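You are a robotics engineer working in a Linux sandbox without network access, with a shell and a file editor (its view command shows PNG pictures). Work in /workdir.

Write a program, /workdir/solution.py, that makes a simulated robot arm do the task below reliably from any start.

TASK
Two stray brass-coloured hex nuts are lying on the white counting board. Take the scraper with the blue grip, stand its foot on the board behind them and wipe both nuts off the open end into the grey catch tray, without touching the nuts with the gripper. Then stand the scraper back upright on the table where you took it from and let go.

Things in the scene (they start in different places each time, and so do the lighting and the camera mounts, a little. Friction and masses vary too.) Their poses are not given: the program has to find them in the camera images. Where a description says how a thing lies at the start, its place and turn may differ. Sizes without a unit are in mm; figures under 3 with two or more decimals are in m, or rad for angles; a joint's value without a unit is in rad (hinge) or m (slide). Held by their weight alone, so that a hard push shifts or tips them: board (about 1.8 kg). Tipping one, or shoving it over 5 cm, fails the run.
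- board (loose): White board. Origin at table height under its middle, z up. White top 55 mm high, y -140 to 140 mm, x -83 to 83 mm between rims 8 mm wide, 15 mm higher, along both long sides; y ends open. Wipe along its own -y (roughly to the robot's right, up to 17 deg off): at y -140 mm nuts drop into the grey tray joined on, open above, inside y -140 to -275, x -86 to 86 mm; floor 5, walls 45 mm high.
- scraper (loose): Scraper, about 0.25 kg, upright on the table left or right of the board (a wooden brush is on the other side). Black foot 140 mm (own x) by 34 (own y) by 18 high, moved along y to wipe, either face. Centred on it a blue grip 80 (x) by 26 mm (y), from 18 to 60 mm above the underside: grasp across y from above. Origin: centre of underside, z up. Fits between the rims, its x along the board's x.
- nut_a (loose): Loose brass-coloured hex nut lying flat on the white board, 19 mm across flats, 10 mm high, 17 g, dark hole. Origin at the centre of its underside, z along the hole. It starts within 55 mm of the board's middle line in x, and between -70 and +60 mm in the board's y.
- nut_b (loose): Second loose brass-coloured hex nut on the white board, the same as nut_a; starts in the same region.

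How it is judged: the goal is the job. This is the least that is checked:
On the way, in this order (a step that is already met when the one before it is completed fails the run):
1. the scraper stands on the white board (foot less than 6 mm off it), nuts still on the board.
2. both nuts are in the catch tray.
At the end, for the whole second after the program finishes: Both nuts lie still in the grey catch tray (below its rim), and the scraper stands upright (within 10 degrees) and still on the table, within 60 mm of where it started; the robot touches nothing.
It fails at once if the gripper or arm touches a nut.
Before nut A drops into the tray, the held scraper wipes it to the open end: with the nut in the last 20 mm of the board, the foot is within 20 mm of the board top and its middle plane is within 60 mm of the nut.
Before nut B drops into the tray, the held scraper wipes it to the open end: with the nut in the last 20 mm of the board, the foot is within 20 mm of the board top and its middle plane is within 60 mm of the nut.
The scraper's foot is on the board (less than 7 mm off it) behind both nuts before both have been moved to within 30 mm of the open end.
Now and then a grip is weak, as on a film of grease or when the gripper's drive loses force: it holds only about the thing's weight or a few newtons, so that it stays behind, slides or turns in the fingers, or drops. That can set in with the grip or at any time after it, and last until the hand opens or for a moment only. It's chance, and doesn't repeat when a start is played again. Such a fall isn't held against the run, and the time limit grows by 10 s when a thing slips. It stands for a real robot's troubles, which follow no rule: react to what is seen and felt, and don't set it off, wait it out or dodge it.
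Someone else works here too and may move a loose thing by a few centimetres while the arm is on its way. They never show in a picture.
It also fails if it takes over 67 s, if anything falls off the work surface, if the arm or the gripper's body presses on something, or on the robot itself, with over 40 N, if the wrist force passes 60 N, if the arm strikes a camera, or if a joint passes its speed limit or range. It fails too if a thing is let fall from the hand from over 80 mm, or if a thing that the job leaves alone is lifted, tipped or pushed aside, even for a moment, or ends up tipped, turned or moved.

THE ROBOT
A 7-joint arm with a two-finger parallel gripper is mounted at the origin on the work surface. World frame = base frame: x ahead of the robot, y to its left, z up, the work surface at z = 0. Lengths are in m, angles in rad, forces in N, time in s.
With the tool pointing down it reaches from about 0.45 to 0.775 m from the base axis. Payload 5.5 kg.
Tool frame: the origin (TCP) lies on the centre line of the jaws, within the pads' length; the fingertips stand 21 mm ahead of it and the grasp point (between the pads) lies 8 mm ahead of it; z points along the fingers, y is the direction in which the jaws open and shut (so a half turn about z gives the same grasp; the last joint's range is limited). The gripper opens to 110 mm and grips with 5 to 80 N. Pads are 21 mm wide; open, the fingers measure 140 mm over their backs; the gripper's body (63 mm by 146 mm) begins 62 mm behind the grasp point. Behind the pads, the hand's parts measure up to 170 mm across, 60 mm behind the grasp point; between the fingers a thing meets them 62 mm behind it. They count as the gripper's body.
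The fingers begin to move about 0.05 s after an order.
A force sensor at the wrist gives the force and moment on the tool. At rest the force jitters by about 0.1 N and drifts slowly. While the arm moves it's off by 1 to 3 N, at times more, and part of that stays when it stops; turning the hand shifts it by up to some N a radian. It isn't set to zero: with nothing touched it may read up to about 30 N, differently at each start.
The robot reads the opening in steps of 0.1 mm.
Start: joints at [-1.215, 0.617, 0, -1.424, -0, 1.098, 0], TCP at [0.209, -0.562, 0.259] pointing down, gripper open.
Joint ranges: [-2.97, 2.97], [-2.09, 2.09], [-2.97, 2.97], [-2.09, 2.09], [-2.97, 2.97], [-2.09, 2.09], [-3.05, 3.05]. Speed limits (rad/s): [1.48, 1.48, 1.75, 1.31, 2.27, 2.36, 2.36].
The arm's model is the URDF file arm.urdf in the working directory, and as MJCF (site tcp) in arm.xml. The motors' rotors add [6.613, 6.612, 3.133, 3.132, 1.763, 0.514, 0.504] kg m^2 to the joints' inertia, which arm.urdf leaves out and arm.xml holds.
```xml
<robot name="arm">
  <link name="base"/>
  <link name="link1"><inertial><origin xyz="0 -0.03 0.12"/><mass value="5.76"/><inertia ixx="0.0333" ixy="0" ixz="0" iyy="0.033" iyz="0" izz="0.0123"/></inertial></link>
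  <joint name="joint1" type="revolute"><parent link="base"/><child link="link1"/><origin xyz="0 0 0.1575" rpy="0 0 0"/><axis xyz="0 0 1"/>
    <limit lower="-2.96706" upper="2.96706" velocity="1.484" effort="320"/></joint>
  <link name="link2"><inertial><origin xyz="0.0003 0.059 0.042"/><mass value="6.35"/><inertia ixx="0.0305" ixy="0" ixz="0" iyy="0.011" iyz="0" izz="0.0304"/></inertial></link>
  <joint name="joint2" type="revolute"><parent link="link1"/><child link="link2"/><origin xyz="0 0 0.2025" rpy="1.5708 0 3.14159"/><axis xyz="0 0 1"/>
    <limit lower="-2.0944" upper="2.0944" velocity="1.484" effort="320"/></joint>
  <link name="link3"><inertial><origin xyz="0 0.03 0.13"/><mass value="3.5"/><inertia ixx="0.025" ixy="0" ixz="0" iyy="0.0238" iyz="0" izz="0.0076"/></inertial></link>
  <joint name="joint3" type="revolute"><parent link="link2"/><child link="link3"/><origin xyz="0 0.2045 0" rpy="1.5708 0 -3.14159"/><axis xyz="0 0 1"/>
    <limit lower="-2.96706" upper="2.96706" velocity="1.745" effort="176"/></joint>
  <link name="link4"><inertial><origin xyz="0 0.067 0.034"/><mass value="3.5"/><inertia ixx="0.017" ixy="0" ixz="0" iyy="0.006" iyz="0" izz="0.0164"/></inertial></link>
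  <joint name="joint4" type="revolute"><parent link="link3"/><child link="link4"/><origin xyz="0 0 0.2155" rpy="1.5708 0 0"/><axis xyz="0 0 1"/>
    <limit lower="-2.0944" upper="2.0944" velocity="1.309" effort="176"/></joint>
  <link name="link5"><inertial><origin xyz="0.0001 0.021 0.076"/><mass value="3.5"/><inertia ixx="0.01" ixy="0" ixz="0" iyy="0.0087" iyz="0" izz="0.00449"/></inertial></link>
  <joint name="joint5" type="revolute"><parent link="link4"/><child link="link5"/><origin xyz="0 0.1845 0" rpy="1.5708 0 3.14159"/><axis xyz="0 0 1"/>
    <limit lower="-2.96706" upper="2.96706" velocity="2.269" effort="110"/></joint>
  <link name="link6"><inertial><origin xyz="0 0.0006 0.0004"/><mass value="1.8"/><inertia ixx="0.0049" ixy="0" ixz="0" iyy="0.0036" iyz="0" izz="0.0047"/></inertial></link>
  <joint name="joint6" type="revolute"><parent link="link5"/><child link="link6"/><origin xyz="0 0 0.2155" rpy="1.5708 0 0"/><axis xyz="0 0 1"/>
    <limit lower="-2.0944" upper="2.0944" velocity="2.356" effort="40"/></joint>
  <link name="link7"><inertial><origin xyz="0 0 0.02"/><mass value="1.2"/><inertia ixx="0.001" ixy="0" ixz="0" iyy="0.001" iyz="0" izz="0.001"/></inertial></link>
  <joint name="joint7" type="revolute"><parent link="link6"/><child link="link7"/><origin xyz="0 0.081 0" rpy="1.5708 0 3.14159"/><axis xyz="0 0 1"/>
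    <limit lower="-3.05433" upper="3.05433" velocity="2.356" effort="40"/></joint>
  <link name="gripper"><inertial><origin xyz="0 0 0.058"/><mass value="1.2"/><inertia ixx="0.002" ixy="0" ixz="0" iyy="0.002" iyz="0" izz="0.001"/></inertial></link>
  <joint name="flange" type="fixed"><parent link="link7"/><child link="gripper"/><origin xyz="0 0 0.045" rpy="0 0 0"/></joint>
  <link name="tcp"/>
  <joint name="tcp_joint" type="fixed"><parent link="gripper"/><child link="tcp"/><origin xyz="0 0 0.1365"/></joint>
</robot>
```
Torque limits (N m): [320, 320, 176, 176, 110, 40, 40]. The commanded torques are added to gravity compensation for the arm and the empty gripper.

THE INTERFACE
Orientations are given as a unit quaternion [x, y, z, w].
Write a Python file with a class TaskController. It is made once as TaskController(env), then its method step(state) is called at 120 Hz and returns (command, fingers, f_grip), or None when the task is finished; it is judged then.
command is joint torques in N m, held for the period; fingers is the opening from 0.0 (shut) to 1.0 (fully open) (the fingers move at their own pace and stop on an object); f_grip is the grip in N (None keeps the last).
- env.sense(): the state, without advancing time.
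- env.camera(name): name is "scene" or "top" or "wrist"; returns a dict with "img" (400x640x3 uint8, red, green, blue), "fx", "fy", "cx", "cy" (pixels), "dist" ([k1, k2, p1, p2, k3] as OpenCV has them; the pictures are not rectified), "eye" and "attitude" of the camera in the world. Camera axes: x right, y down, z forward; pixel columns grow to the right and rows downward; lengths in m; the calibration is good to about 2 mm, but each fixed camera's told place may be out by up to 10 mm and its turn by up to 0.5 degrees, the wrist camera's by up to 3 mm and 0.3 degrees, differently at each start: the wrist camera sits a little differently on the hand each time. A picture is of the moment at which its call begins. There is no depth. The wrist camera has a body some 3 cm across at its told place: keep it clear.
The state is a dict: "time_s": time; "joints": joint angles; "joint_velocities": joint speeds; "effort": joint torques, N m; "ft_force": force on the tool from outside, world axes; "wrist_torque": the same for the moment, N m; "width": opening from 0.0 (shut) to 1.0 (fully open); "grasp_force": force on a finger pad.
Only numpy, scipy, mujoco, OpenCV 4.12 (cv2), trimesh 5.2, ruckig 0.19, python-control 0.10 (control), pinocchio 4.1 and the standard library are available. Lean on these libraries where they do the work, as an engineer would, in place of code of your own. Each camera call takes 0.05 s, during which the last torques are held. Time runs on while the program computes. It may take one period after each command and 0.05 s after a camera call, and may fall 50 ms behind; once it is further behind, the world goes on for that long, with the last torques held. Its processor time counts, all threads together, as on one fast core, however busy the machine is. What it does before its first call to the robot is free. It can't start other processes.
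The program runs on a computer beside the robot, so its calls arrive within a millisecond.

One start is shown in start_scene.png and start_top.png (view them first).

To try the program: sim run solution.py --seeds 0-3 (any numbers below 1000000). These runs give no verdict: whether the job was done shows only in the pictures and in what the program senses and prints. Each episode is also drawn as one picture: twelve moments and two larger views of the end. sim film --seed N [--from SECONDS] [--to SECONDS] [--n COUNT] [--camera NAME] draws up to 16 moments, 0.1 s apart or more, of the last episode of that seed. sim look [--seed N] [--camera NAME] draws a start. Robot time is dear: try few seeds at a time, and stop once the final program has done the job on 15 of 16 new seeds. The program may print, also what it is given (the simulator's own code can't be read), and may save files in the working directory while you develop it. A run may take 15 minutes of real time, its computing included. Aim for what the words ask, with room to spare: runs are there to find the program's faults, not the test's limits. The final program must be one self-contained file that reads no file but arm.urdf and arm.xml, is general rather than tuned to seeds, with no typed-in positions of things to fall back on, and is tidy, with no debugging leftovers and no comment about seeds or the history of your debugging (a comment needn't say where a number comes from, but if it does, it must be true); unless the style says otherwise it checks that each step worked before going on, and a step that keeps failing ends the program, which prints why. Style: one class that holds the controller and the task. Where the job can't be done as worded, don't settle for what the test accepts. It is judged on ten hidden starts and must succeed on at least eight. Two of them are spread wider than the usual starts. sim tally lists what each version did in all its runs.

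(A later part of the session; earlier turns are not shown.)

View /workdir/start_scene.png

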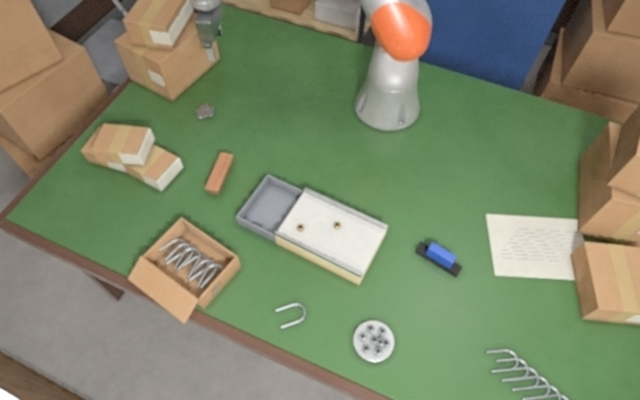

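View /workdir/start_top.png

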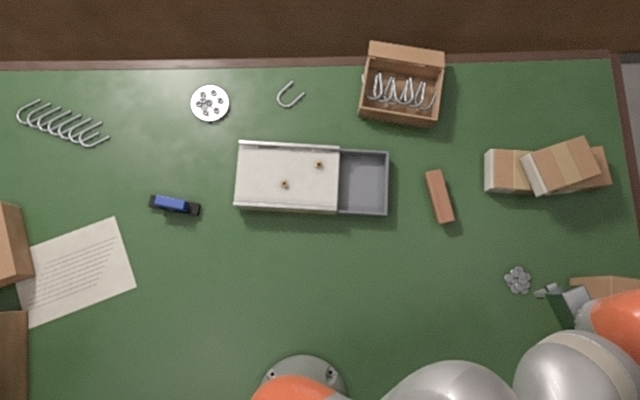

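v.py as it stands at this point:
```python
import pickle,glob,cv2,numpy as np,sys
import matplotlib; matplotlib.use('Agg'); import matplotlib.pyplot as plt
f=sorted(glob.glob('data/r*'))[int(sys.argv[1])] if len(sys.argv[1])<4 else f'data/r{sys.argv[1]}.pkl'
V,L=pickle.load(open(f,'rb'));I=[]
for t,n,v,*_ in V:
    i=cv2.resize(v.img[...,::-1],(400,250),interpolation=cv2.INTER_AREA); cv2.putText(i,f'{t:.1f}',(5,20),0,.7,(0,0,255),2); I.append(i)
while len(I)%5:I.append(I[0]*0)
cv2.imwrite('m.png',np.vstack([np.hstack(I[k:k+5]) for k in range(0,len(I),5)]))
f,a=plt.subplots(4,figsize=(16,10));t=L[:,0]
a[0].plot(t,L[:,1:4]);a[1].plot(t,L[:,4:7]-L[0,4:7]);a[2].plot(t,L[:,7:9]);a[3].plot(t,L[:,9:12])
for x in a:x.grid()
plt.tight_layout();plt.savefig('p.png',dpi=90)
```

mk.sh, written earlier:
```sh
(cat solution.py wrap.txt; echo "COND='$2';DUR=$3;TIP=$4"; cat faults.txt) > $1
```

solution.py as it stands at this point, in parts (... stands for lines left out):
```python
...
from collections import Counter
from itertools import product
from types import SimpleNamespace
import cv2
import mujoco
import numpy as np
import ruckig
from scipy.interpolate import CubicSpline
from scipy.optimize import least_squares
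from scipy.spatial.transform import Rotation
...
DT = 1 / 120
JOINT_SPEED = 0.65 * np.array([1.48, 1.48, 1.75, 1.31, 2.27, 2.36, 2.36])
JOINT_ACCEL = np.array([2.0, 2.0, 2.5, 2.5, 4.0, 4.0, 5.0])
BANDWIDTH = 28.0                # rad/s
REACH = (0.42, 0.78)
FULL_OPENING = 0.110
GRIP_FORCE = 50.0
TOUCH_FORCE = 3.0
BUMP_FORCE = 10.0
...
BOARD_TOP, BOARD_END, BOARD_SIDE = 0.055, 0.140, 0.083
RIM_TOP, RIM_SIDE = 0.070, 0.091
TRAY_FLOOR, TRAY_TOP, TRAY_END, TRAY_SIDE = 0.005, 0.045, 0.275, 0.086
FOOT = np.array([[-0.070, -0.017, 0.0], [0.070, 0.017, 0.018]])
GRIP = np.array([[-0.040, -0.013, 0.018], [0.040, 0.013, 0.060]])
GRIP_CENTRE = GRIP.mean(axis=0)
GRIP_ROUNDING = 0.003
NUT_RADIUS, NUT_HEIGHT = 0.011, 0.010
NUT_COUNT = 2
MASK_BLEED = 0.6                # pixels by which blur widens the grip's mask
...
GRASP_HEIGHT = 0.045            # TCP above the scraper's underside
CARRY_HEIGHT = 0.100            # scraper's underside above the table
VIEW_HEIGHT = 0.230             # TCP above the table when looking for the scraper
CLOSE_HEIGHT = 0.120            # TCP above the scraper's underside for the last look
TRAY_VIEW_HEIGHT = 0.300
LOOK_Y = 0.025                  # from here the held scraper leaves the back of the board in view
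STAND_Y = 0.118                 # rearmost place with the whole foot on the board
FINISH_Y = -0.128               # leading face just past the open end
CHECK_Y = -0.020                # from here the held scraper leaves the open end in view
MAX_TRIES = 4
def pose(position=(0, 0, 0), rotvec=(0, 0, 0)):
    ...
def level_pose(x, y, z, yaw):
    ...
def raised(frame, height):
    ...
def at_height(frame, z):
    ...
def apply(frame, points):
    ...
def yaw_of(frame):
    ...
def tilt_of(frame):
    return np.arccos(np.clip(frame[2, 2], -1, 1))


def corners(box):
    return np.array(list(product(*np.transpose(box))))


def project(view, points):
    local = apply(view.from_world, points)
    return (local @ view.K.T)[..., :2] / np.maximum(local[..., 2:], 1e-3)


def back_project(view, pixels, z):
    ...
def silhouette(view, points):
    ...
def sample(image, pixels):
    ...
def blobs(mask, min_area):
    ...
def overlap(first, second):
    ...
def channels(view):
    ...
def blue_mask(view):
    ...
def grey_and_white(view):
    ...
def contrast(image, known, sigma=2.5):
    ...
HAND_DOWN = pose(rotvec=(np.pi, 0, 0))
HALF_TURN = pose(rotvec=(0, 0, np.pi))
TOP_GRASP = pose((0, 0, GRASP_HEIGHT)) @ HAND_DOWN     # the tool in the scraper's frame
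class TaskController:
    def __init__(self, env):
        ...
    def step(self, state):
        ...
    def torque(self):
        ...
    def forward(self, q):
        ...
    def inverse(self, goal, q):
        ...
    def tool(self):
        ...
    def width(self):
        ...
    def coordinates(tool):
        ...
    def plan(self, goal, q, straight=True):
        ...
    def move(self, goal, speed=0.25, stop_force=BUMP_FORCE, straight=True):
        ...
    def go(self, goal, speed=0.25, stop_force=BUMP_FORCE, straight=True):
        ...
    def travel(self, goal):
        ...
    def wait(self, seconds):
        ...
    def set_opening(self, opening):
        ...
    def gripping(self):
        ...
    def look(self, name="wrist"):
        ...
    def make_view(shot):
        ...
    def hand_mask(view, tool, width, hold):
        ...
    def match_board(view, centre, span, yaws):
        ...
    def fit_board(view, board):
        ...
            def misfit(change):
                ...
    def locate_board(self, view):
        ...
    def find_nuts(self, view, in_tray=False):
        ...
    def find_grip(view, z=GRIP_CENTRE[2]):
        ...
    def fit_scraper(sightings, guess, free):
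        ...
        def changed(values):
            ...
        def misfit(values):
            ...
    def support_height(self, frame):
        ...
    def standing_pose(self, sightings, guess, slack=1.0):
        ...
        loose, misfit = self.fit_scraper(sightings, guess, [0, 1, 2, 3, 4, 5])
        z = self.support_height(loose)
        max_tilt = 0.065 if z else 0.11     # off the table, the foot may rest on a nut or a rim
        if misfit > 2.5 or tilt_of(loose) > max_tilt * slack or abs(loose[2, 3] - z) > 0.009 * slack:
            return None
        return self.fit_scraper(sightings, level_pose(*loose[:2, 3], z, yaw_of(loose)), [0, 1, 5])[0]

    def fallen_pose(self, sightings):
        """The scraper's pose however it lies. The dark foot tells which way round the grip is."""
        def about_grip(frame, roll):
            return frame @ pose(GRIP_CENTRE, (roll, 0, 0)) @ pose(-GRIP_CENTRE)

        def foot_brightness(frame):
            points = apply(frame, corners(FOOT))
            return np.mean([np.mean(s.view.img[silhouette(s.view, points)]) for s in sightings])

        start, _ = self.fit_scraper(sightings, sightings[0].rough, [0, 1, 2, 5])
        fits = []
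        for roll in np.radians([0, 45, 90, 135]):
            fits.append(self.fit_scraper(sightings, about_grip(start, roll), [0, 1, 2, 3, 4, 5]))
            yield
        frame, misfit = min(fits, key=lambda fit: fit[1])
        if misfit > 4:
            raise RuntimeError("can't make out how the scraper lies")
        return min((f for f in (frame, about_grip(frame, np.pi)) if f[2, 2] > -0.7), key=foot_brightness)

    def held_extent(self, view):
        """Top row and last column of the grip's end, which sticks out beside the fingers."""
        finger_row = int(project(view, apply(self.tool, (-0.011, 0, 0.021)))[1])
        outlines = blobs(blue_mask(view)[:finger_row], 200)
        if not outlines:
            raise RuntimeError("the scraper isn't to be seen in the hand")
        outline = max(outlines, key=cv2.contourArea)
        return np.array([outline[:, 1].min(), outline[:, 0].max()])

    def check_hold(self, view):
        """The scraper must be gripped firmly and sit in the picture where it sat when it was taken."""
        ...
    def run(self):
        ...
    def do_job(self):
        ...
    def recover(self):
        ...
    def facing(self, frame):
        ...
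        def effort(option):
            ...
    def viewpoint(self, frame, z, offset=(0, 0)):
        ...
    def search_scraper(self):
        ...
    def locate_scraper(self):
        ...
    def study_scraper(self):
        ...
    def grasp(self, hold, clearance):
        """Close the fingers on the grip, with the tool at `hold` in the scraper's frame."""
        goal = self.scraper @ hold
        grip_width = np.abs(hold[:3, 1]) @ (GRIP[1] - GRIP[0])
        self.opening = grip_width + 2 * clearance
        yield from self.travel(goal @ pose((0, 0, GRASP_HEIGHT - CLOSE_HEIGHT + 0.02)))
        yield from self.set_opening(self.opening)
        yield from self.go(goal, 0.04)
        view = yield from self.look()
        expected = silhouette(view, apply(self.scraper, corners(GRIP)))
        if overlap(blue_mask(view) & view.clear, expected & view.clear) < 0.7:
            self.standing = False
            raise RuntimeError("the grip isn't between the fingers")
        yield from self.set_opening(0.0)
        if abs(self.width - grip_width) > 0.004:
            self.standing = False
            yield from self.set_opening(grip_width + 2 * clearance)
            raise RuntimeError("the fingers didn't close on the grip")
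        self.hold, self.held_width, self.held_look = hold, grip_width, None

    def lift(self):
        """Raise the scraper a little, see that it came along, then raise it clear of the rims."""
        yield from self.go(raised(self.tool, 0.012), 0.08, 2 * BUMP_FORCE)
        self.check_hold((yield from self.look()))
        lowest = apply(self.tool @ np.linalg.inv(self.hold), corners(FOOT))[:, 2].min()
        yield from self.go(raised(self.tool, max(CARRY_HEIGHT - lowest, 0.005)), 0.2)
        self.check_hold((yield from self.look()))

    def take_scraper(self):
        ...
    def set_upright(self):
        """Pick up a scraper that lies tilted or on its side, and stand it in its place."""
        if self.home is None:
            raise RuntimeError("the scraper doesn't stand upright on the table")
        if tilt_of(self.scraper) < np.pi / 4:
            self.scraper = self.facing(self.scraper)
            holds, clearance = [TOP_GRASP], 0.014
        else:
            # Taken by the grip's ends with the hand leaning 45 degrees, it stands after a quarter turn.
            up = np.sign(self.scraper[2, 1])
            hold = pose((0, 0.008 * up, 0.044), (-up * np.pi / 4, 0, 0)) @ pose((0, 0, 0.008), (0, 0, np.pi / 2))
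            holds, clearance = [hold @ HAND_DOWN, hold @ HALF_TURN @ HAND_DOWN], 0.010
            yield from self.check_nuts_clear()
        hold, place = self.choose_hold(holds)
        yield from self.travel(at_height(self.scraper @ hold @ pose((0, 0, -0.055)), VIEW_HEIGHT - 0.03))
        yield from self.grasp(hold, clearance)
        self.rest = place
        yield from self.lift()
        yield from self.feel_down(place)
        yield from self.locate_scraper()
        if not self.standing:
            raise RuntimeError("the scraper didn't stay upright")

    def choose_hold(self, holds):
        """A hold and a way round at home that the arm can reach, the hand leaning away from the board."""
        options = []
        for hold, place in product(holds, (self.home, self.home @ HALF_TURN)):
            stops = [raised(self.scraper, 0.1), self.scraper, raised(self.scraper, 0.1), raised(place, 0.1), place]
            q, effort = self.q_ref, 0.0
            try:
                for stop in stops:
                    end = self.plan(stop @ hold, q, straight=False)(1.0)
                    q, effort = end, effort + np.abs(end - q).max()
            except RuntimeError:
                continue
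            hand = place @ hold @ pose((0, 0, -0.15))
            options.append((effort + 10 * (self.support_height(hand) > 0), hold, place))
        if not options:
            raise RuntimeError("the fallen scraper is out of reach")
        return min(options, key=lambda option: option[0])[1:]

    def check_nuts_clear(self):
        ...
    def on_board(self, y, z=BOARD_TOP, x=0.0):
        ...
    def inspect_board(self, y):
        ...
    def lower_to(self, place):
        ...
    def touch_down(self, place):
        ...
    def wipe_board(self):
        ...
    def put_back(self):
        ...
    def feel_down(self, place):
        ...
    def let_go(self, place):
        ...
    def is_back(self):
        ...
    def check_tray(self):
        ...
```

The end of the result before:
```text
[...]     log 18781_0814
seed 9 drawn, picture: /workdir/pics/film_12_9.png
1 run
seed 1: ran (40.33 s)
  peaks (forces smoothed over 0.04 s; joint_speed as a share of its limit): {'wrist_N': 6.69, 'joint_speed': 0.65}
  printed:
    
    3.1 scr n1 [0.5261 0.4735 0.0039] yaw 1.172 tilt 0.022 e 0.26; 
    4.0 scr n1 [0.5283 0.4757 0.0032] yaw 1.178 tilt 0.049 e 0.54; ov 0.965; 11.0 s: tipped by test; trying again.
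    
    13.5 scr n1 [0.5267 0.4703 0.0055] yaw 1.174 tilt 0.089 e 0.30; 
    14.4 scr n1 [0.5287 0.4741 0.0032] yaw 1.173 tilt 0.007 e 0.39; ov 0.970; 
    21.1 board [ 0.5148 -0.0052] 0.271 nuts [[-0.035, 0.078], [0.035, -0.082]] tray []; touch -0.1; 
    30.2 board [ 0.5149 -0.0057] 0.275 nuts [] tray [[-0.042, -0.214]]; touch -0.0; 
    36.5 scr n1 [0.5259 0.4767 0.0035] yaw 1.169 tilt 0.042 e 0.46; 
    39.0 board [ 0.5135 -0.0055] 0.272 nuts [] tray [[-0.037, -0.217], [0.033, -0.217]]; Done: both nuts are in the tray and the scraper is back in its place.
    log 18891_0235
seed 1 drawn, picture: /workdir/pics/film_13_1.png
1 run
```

```bash
cd /workdir; python v.py 18781_0814; sim film --seed 1 --from 7.5 --to 12 --n 12 --camera wrist
```

View /workdir/m.png

```text
picture: /workdir/pics/part_0_1.png
```

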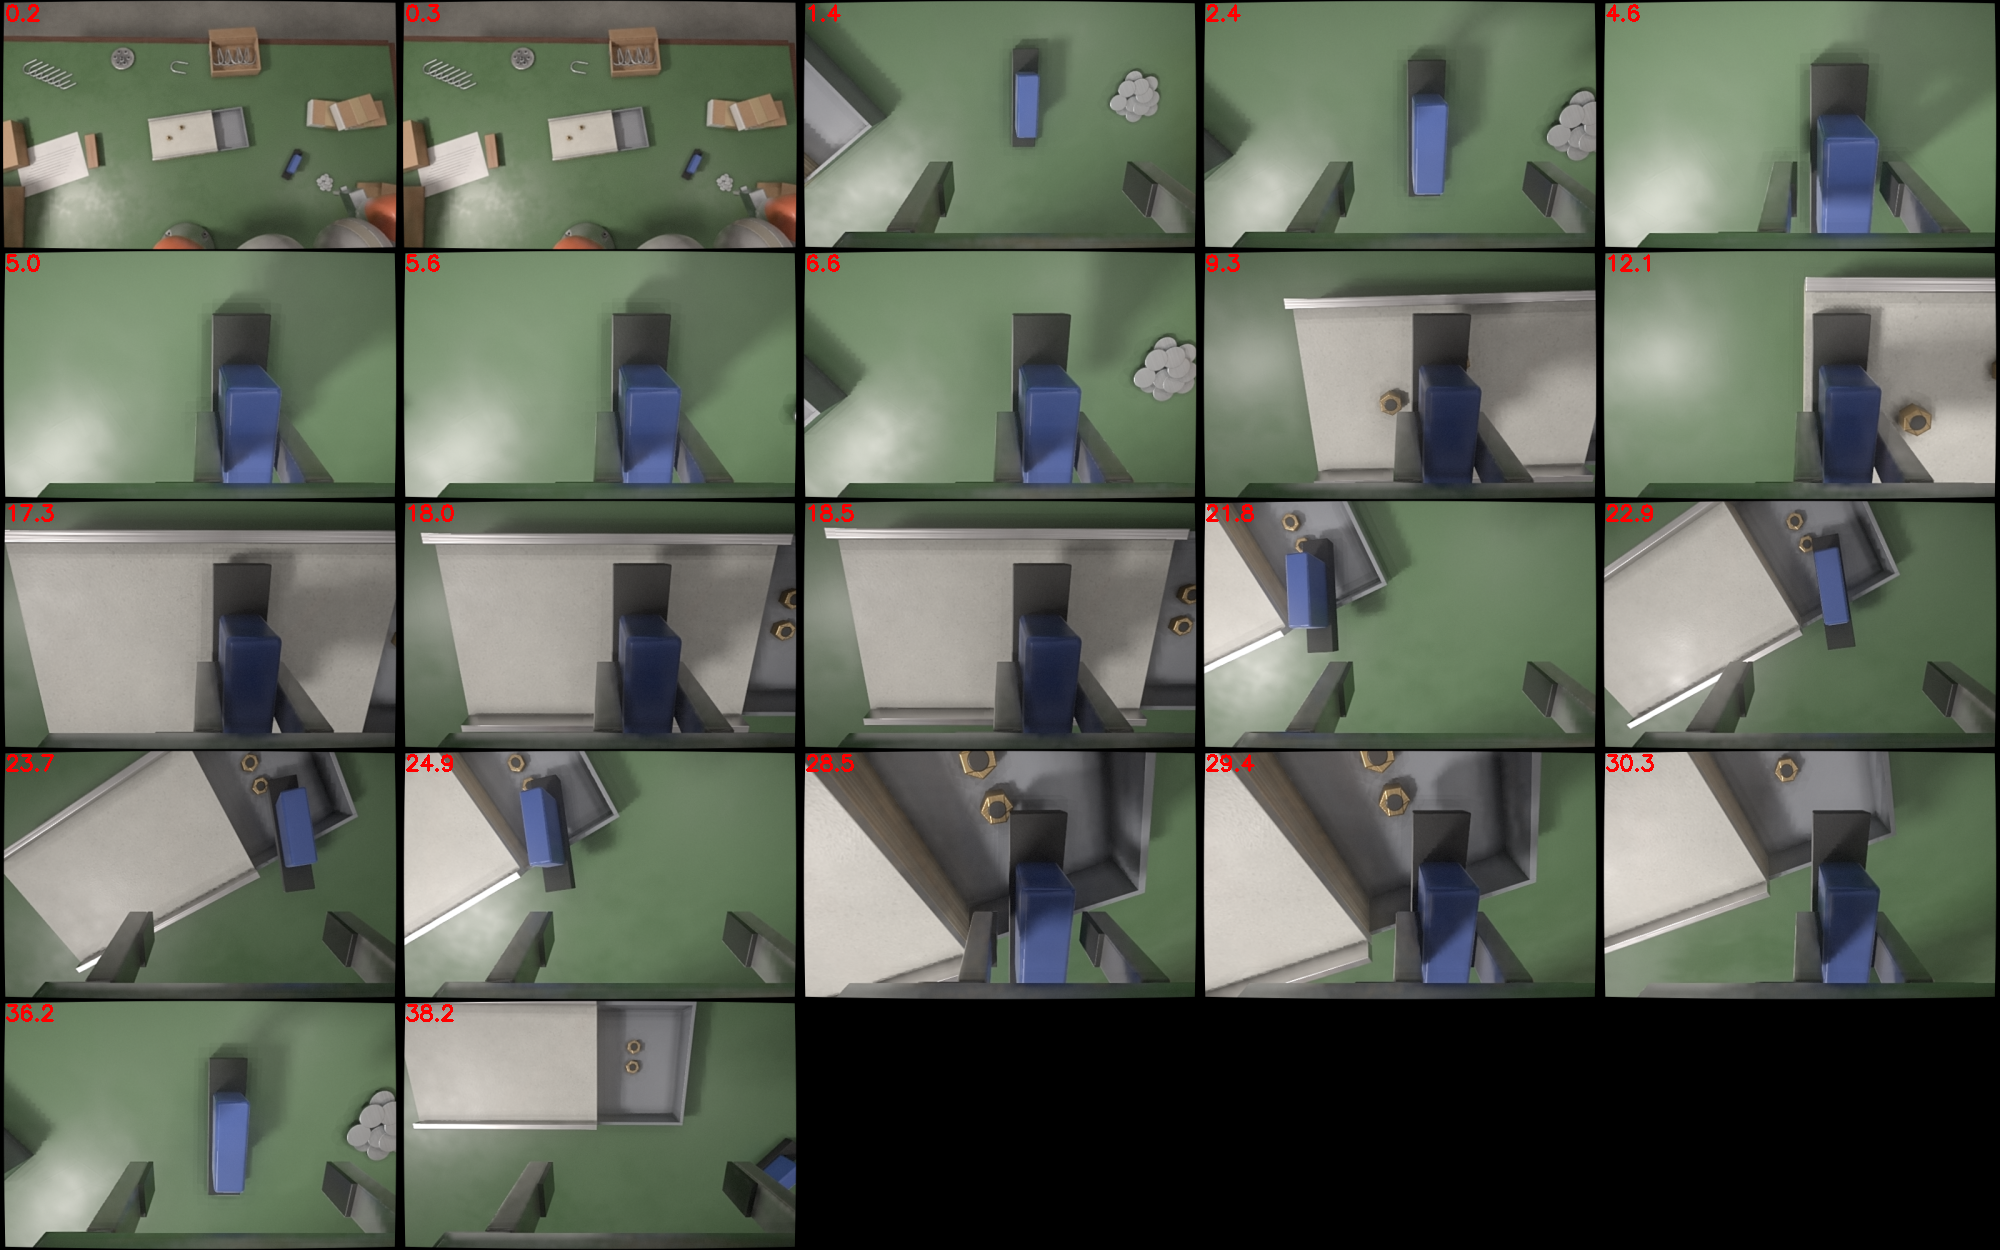

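```bash
cd /workdir; cat > lay.txt <<'E'

_B3=TaskController
class TaskController(_B3):
    laid=False
    def take_scraper(s):
        if s.laid: return (yield from super().take_scraper())
        s.laid=True; s.home=s.scraper; up=UP
        h=pose((0, 0.008 * up, 0.044), (-up * np.pi / 4, 0, 0)) @ pose((0, 0, 0.008), (0, 0, np.pi / 2))
        hold=min([h@HAND_DOWN,h@HALF_TURN@HAND_DOWN],key=lambda h:abs(s.coordinates(s.scraper@h)[3]))
        yield from s.go(raised(s.tool,.05))
        yield from s.grasp(hold,.01); yield from s.go(raised(s.tool,.04))
        lie=raised(s.home,.0185)@pose(rotvec=(up*np.pi/2,0,0))
        yield from s.travel(raised(lie,.04)@hold); yield from s.go(lie@hold,.05); yield from s.let_go(s.home); s.standing=False
        raise RuntimeError('laid down by test')
E
(cat solution.py wrap.txt; echo UP=1; cat lay.txt) > fl.py; sim run fl.py --seeds 4,7 || sim run fl.py --seeds 4; sh mk.sh fd.py "abs(y)<.15" .075 0; sim run fd.py --seeds 8
```

```text
seed 4: ran (49.38 s)
  peaks (forces smoothed over 0.04 s; joint_speed as a share of its limit): {'wrist_N': 21.92, 'joint_speed': 0.65}
  printed:
    
    2.9 scr n1 [0.4675 0.3263 0.0008] yaw 1.161 tilt 0.021 e 0.33; 
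    3.8 scr n1 [ 4.682e-01  3.275e-01 -1.000e-04] yaw 1.161 tilt 0.033 e 0.52; ov 0.749; 13.6 s: laid down by test; trying again.
    
    17.3 scr n1 [ 0.4499  0.3292 -0.0224] yaw 1.184 tilt 0.698 e 1.17; 
    19.9 scr n3 [ 0.408   0.3524 -0.0099] yaw 1.163 tilt 0.589 e 1.32; 
    19.9 scr n3 [ 0.408   0.3524 -0.0099] yaw 1.163 tilt 0.589 e 1.32; 
    19.9 scr n3 [ 0.408   0.3524 -0.0099] yaw 1.163 tilt 0.590 e 1.32; 
    19.9 scr n3 [0.3944 0.3603 0.0164] yaw 1.157 tilt 1.589 e 1.78; 
    19.9 scr n3 [0.3944 0.3603 0.0171] yaw 1.157 tilt 1.609 e 1.75; 23.2 s: the hand met something in its way; trying again.
    
    25.7 scr n1 [ 0.3889  0.3542 -0.0152] yaw 1.163 tilt 0.617 e 0.53; 
    28.1 scr n3 [ 0.3898  0.3589 -0.01  ] yaw 1.174 tilt 0.588 e 1.39; 
    28.1 scr n3 [ 0.3898  0.3589 -0.01  ] yaw 1.174 tilt 0.588 e 1.39; 
    28.1 scr n3 [ 0.3898  0.3589 -0.01  ] yaw 1.174 tilt 0.589 e 1.39; 
    28.1 scr n3 [0.376  0.3665 0.0158] yaw 1.171 tilt 1.576 e 1.81; 
    28.1 scr n3 [0.3817 0.3648 0.0374] yaw 1.173 tilt 2.090 e 2.53; 31.4 s: the hand met something in its way; trying again.
    
    33.9 scr n1 [ 0.3704  0.3606 -0.0158] yaw 1.169 tilt 0.629 e 0.52; 
    36.2 scr n3 [ 0.3715  0.3652 -0.01  ] yaw 1.184 tilt 0.589 e 1.40; 
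    36.2 scr n3 [ 0.3715  0.3652 -0.01  ] yaw 1.184 tilt 0.589 e 1.40; 
    36.2 scr n3 [ 0.3715  0.3652 -0.01  ] yaw 1.184 tilt 0.590 e 1.40; 
    36.2 scr n3 [0.358  0.3724 0.0129] yaw 1.182 tilt 1.504 e 1.93; 
    36.2 scr n3 [0.3643 0.37   0.0393] yaw 1.187 tilt 2.140 e 2.59; 39.6 s: the hand met something in its way; trying again.
    
    42.0 scr n1 [ 0.3522  0.3666 -0.0157] yaw 1.180 tilt 0.626 e 0.53; 
    44.4 scr n3 [ 0.3532  0.3712 -0.0101] yaw 1.194 tilt 0.588 e 1.41; 
    44.4 scr n3 [ 0.3532  0.3712 -0.0101] yaw 1.194 tilt 0.588 e 1.41; 
    44.4 scr n3 [ 0.3532  0.3712 -0.01  ] yaw 1.194 tilt 0.589 e 1.41; 
    44.4 scr n3 [0.3396 0.3784 0.0132] yaw 1.191 tilt 1.510 e 1.91; 
    44.4 scr n3 [0.3453 0.3771 0.0378] yaw 1.193 tilt 2.099 e 2.54; Giving up after 4 tries: the hand met something in its way.
    log 19023_1825
seed 7: stopped at 9.08 s: the program stopped with an error, or used up its computing time (9.08 s)
  peaks (forces smoothed over 0.04 s; joint_speed as a share of its limit): {'wrist_N': 3.78, 'joint_speed': 0.65}
  printed:
    Traceback (most recent call last):
      File "/workdir/fl.py", line 862, in step
        r=super().step(st)
      File "/workdir/fl.py", line 188, in step
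        next(self.task)
        ~~~~^^^^^^^^^^^
      File "/workdir/fl.py", line 548, in run
        yield from self.recover()
      File "/workdir/fl.py", line 581, in recover
        yield from self.feel_down(self.rest)
      File "/workdir/fl.py", line 809, in feel_down
        if np.linalg.norm((place @ self.hold)[:2, 3] - self.tool[:2, 3]) > 0.005:
                           ~~~~~~^~~~~~~~~~~
    ValueError: matmul: Input operand 0 does not have enough dimensions (has 0, gufunc core with signature (n?,k),(k,m?)->(n?,m?) requires 1)
    
    3.0 scr n1 [0.3904 0.3642 0.0047] yaw 1.647 tilt 0.011 e 0.30; 
    4.0 scr n1 [0.3898 0.3659 0.0036] yaw 1.651 tilt 0.017 e 0.30; ov 0.921; 9.1 s: the place is out of reach; trying again.
seed 4 drawn, picture: /workdir/pics/film_15_4.png
seed 7 drawn, picture: /workdir/pics/film_15_7.png
2 run
seed 8: ran (48.28 s)
  peaks (forces smoothed over 0.04 s; joint_speed as a share of its limit): {'wrist_N': 17.29, 'joint_speed': 0.65}
  printed:
    
    3.0 scr n1 [0.4894 0.3963 0.0048] yaw 0.125 tilt 0.056 e 0.32; 
    3.9 scr n1 [0.4908 0.3989 0.0023] yaw 0.132 tilt 0.022 e 0.47; ov 0.968; 
    INJECT 8.7
    9.1 s: the scraper slipped out of the hand; trying again.
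    
    10.8 scr n1 [0.5284 0.294  0.0692] yaw 0.088 tilt 0.091 e 0.25; 
    11.6 scr n1 [0.5267 0.2915 0.0651] yaw 0.090 tilt 0.089 e 0.49; 
    14.3 scr n3 [0.5259 0.2901 0.0638] yaw 0.089 tilt 0.113 e 1.22; 
    14.3 scr n3 [0.5259 0.2901 0.0638] yaw 0.089 tilt 0.113 e 1.22; 
    14.3 scr n3 [0.5259 0.2901 0.0638] yaw 0.089 tilt 0.113 e 1.22; 
    14.3 scr n3 [0.5267 0.3298 0.0971] yaw 0.074 tilt 1.582 e 5.61; 
    14.3 scr n3 [0.5343 0.2927 0.1413] yaw 0.089 tilt 3.028 e 1.22; ov 0.923; 
    24.8 scr n1 [0.4907 0.4003 0.0026] yaw 0.127 tilt 0.030 e 0.37; ov 0.963; 
    30.5 board [0.5616 0.1888] 0.172 nuts [[-0.003, -0.083]] tray []; touch -0.2; 
    39.7 board [0.5618 0.1881] 0.175 nuts [] tray []; touch -0.1; 
    44.9 scr n1 [0.4907 0.4003 0.0025] yaw 0.127 tilt 0.028 e 0.36; 
    47.0 board [0.561  0.1876] 0.17 nuts [] tray [[-0.004, -0.232], [0.04, -0.231]]; Done: both nuts are in the tray and the scraper is back in its place.
    log 19155_0029
seed 8 drawn, picture: /workdir/pics/film_16_8.png
1 run
```

```bash
cd /workdir; cat > t7.py <<'E'
import pickle,glob,sys
from solution import *
T=TaskController; I=[]
for name,t1 in (('19023_1825',19.9),('19023_1825',28.1),('18781_0814',24.9),('19155_0029',14.3),('18646_0820',14.3)):
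    V,L=pickle.load(open(f'data/r{name}.pkl','rb'))
    k=np.argmin([abs(x[0]-t1) for x in V]); S=[T.find_grip(x[2]) for x in V[k-2:k+1]]
    st,_=T.fit_scraper(S,S[0].rough,[0,1,2,5]); ag=lambda f,r:f@pose(GRIP_CENTRE,(r,0,0))@pose(-GRIP_CENTRE)
    ims=[s.view.img[...,::-1].copy() for s in S]; print(name)
    for r,col in zip((0,45,90,135),((0,0,255),(0,255,255),(255,0,255),(255,255,0))):
        f,e=T.fit_scraper(S,ag(st,np.radians(r)),[0,1,2,3,4,5])
        for g in (f,ag(f,np.pi)):
            b=np.mean([s.view.img[silhouette(s.view,apply(g,corners(FOOT)))&~silhouette(s.view,apply(g,corners(GRIP)))].max(axis=1).mean() for s in S])
            print('  ',r,f'tilt {tilt_of(g):.2f} e {e:.2f} low {apply(g,np.r_[corners(FOOT),corners(GRIP)])[:,2].min():.3f} bright {b:.0f}')
        if r in(0,90):
          for s,i in zip(S,ims):
            for box in FOOT,GRIP: cv2.polylines(i,[cv2.convexHull(np.int32(np.round(project(s.view,apply(f,corners(box))))))],True,col,1)
    I+=ims
cv2.imwrite('m2.png',np.vstack([np.hstack(I[k:k+3]) for k in (0,6,9)]))
E
python t7.py
```

View /workdir/m2.png

```text
19023_1825
   0 tilt 0.59 e 1.32 low -0.024 bright 127
   0 tilt 2.55 e 1.32 low -0.005 bright 86
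   45 tilt 0.59 e 1.32 low -0.024 bright 127
   45 tilt 2.55 e 1.32 low -0.005 bright 86
   90 tilt 1.59 e 1.78 low -0.005 bright 132
   90 tilt 1.55 e 1.78 low -0.006 bright 68
   135 tilt 1.61 e 1.75 low -0.004 bright 132
   135 tilt 1.53 e 1.75 low -0.006 bright 68
19023_1825
   0 tilt 0.59 e 1.39 low -0.024 bright 127
   0 tilt 2.55 e 1.39 low -0.005 bright 87
   45 tilt 0.59 e 1.39 low -0.024 bright 127
   45 tilt 2.55 e 1.39 low -0.005 bright 87
   90 tilt 1.58 e 1.81 low -0.004 bright 133
   90 tilt 1.57 e 1.81 low -0.004 bright 69
   135 tilt 2.09 e 2.53 low -0.005 bright 132
   135 tilt 1.05 e 2.53 low -0.019 bright 69
18781_0814
   0 tilt 0.41 e 2.86 low 0.015 bright 59
   0 tilt 2.74 e 2.86 low 0.044 bright 88
   45 tilt 0.41 e 3.06 low 0.020 bright 69
   45 tilt 2.73 e 3.06 low 0.045 bright 90
   90 tilt 1.78 e 4.63 low 0.044 bright 80
   90 tilt 1.36 e 4.63 low 0.031 bright 95
   135 tilt 2.35 e 5.89 low 0.047 bright 78
   135 tilt 0.79 e 5.89 low 0.027 bright 90
19155_0029
   0 tilt 0.11 e 1.22 low 0.056 bright 42
   0 tilt 3.03 e 1.22 low 0.077 bright 107
   45 tilt 0.11 e 1.22 low 0.056 bright 42
   45 tilt 3.03 e 1.22 low 0.077 bright 107
   90 tilt 1.58 e 5.61 low 0.072 bright 90
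   90 tilt 1.56 e 5.61 low 0.072 bright 158
   135 tilt 3.03 e 1.22 low 0.077 bright 107
   135 tilt 0.11 e 1.22 low 0.056 bright 42
18646_0820
   0 tilt 0.14 e 1.22 low 0.057 bright 34
   0 tilt 3.00 e 1.22 low 0.079 bright 106
   45 tilt 0.14 e 1.22 low 0.057 bright 34
   45 tilt 3.00 e 1.22 low 0.079 bright 106
   90 tilt 1.54 e 5.63 low 0.073 bright 125
   90 tilt 1.60 e 5.63 low 0.075 bright 134
   135 tilt 3.00 e 1.22 low 0.079 bright 106
   135 tilt 0.14 e 1.22 low 0.057 bright 34
```

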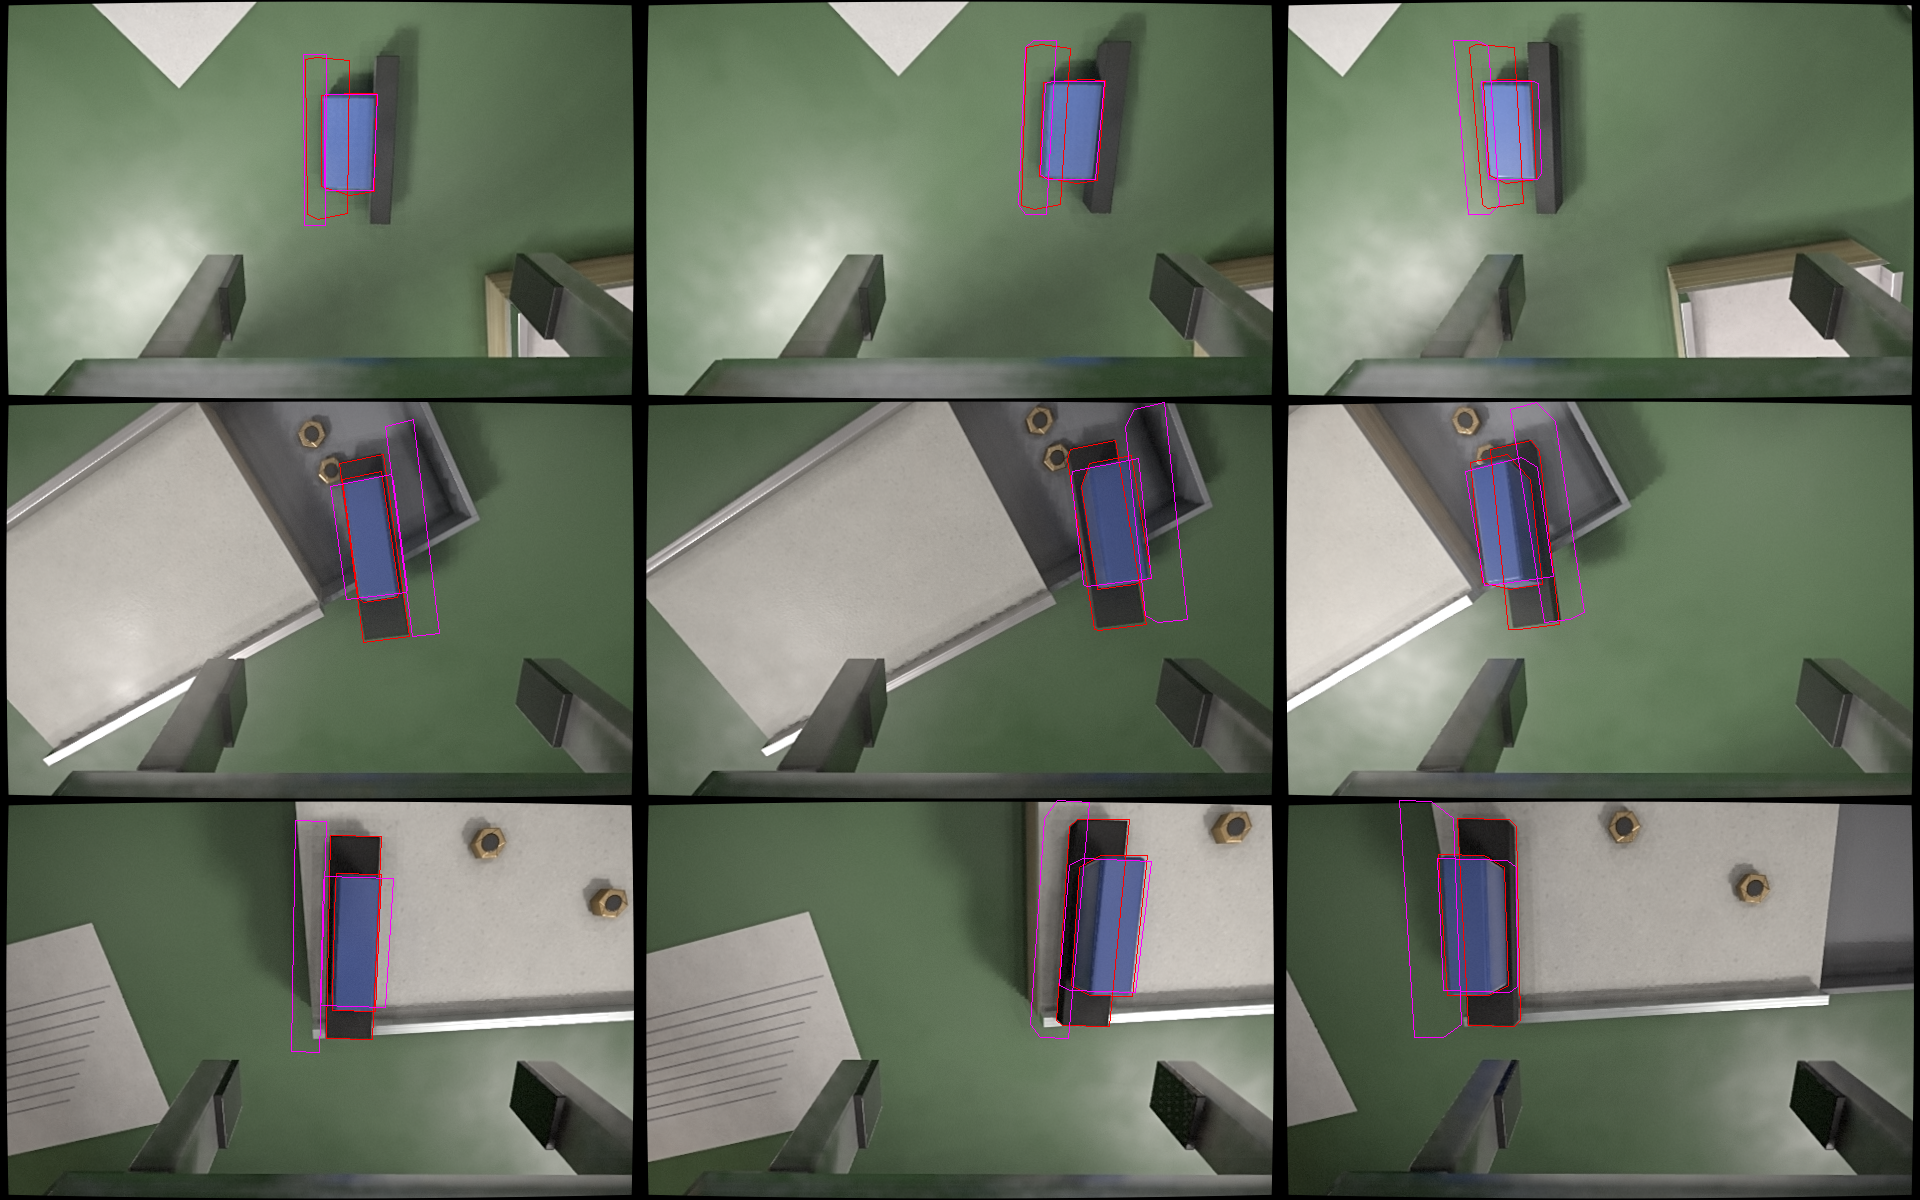

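```bash
cd /workdir; python - <<'E'
s=open('solution.py').read()
a=s.index("    def fallen_pose");b=s.index("    def held_extent")
s=s[:a]+'''    def fallen_pose(self, sightings):
        """The scraper's pose however it lies. Several may fit the grip; the dark foot tells them apart."""
        def rolled(frame, roll):
            return frame @ pose(GRIP_CENTRE, (roll, 0, 0)) @ pose(-GRIP_CENTRE)

        def foot_brightness(frame, view):
            foot, grip = (silhouette(view, apply(frame, corners(box))) for box in (FOOT, GRIP))
            pixels = view.img[foot & ~grip]
            return pixels.max(axis=1).mean() if len(pixels) else 255

        start, _ = self.fit_scraper(sightings, sightings[0].rough, [0, 1, 2, 5])
        options = []
        for roll in np.radians([0, 45, 90, 135]):
            fitted, misfit = self.fit_scraper(sightings, rolled(start, roll), [0, 1, 2, 3, 4, 5])
            for frame in (fitted, rolled(fitted, np.pi)):
                sunk = max(0.0, -lowest_point(frame))
                if misfit < 4 and sunk < 0.012 and tilt_of(frame) < 2.0:
                    brightness = np.mean([foot_brightness(frame, s.view) for s in sightings])
                    options.append((brightness + 10 * misfit, raised(frame, sunk)))
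            yield
        if not options:
            raise RuntimeError("can't make out how the scraper lies")
        return min(options, key=lambda option: option[0])[1]

'''+s[b:]
s=s.replace('''def project(view''','''def lowest_point(scraper):
    return apply(scraper, np.vstack([corners(FOOT), corners(GRIP)]))[:, 2].min()


def project(view''')
s=s.replace("lowest = apply(self.tool @ np.linalg.inv(self.hold), corners(FOOT))[:, 2].min()","lowest = lowest_point(self.tool @ np.linalg.inv(self.hold))")
a=s.index("            # Taken by the grip's ends");b=s.index("            yield from self.check_nuts_clear")
s=s[:a]+'''            # Taken by the grip's ends with a leaning hand, it stands after a quarter turn.
            up = np.sign(self.scraper[2, 1])
            holds = [pose((0, 0.008 * up, 0.044), (-up * lean, 0, 0)) @ pose((0, 0, 0.008), (0, 0, turn)) @ HAND_DOWN
                     for lean, turn in product(np.radians([45, 62]), np.radians([90, -90]))]
            clearance = 0.010
'''+s[b:]
s=s.replace("hold, place = self.choose_hold(holds)","hold, place = yield from self.choose_hold(holds)")
s=s.replace("""            q, effort = self.q_ref, 0.0
""","""            q, effort = self.q_ref, 0.0
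            yield
""")
s=s.replace("""        self.hold, self.held_width, self.held_look = hold, grip_width, None
""","""        self.hold, self.held_width, self.held_look = hold, grip_width, None
""")
open('solution.py','w').write(s)
s=open('lay.txt').read().replace("s.home=s.scraper;","s.home=s.rest=s.scraper;");open('lay.txt','w').write(s)
E
(cat solution.py wrap.txt; echo UP=1; cat lay.txt) > fl.py; sim run fl.py --seeds 4,9
```

```text
seed 4: ran (60.31 s)
  peaks (forces smoothed over 0.04 s; joint_speed as a share of its limit): {'wrist_N': 7.5, 'joint_speed': 0.65}
  printed:
    
    2.9 scr n1 [0.4675 0.3263 0.0008] yaw 1.161 tilt 0.021 e 0.33; 
    3.8 scr n1 [ 4.682e-01  3.275e-01 -1.000e-04] yaw 1.161 tilt 0.033 e 0.52; ov 0.749; 13.6 s: laid down by test; trying again.
    
    17.3 scr n1 [ 0.4499  0.3292 -0.0224] yaw 1.184 tilt 0.698 e 1.17; 
    19.9 scr n3 [ 0.408   0.3524 -0.0099] yaw 1.163 tilt 0.589 e 1.32; 
    19.9 scr n3 [ 0.408   0.3524 -0.0099] yaw 1.163 tilt 0.589 e 1.32; 
    19.9 scr n3 [ 0.408   0.3524 -0.0099] yaw 1.163 tilt 0.590 e 1.32; 
    19.9 scr n3 [0.3944 0.3603 0.0164] yaw 1.157 tilt 1.589 e 1.78; 
    19.9 scr n3 [0.3944 0.3603 0.0171] yaw 1.157 tilt 1.609 e 1.75; ov 0.809; 
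    35.7 scr n1 [ 4.664e-01  3.298e-01 -4.000e-04] yaw 1.105 tilt 0.030 e 0.48; ov 0.954; 
    41.9 board [0.5608 0.0025] -0.247 nuts [[-0.02, -0.059]] tray []; touch -0.1; 
    51.0 board [0.5606 0.003 ] -0.248 nuts [] tray [[-0.029, -0.209]]; touch -0.1; 
    56.7 scr n1 [ 0.4671  0.3275 -0.0007] yaw 1.154 tilt 0.028 e 0.50; 
    59.0 board [0.5595 0.0031] -0.247 nuts [] tray [[-0.027, -0.205], [0.043, -0.214]]; Done: both nuts are in the tray and the scraper is back in its place.
    log 19313_1825
seed 9: ran (58.55 s, 0.06 s of it while the program computed)
  peaks (forces smoothed over 0.04 s; joint_speed as a share of its limit): {'wrist_N': 7.27, 'joint_speed': 0.65}
  printed:
    
    1.4 scr n1 [ 0.3774 -0.459   0.0017] yaw 2.645 tilt 0.024 e 0.30; 
    2.4 scr n1 [ 0.3789 -0.4595  0.0021] yaw 2.647 tilt 0.046 e 0.50; ov 0.945; 11.6 s: laid down by test; trying again.
    
    15.1 scr n1 [ 0.3803 -0.4428 -0.02  ] yaw 2.664 tilt 0.692 e 1.12; 
    17.6 scr n3 [ 0.4075 -0.4027 -0.007 ] yaw 2.650 tilt 0.605 e 1.44; 
    17.6 scr n3 [ 0.4075 -0.4027 -0.007 ] yaw 2.650 tilt 0.605 e 1.44; 
    17.6 scr n3 [ 0.3785 -0.4589  0.0208] yaw 2.643 tilt 1.634 e 1.93; 
    17.6 scr n3 [ 0.3785 -0.4589  0.0208] yaw 2.643 tilt 1.634 e 1.93; 
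    17.6 scr n3 [ 0.3892 -0.4432  0.0571] yaw 2.650 tilt 2.536 e 1.44; ov 0.916; 
    32.9 scr n1 [ 0.3786 -0.4585  0.0017] yaw 2.614 tilt 0.036 e 0.42; ov 0.934; 
    39.9 board [0.494  0.0276] 0.169 nuts [[-0.003, 0.061]] tray []; touch -0.2; 
    49.0 board [0.4939 0.0269] 0.171 nuts [] tray [[-0.007, -0.201], [0.029, -0.196]]; touch -0.2; 
    55.2 scr n1 [ 0.3778 -0.4601  0.0018] yaw 2.638 tilt 0.029 e 0.42; 
    57.2 board [0.4932 0.0271] 0.165 nuts [] tray [[-0.004, -0.201], [0.032, -0.199]]; Done: both nuts are in the tray and the scraper is back in its place.
    log 19313_0814
seed 4 drawn, picture: /workdir/pics/film_18_4.png
seed 9 drawn, picture: /workdir/pics/film_18_9.png
2 run
```

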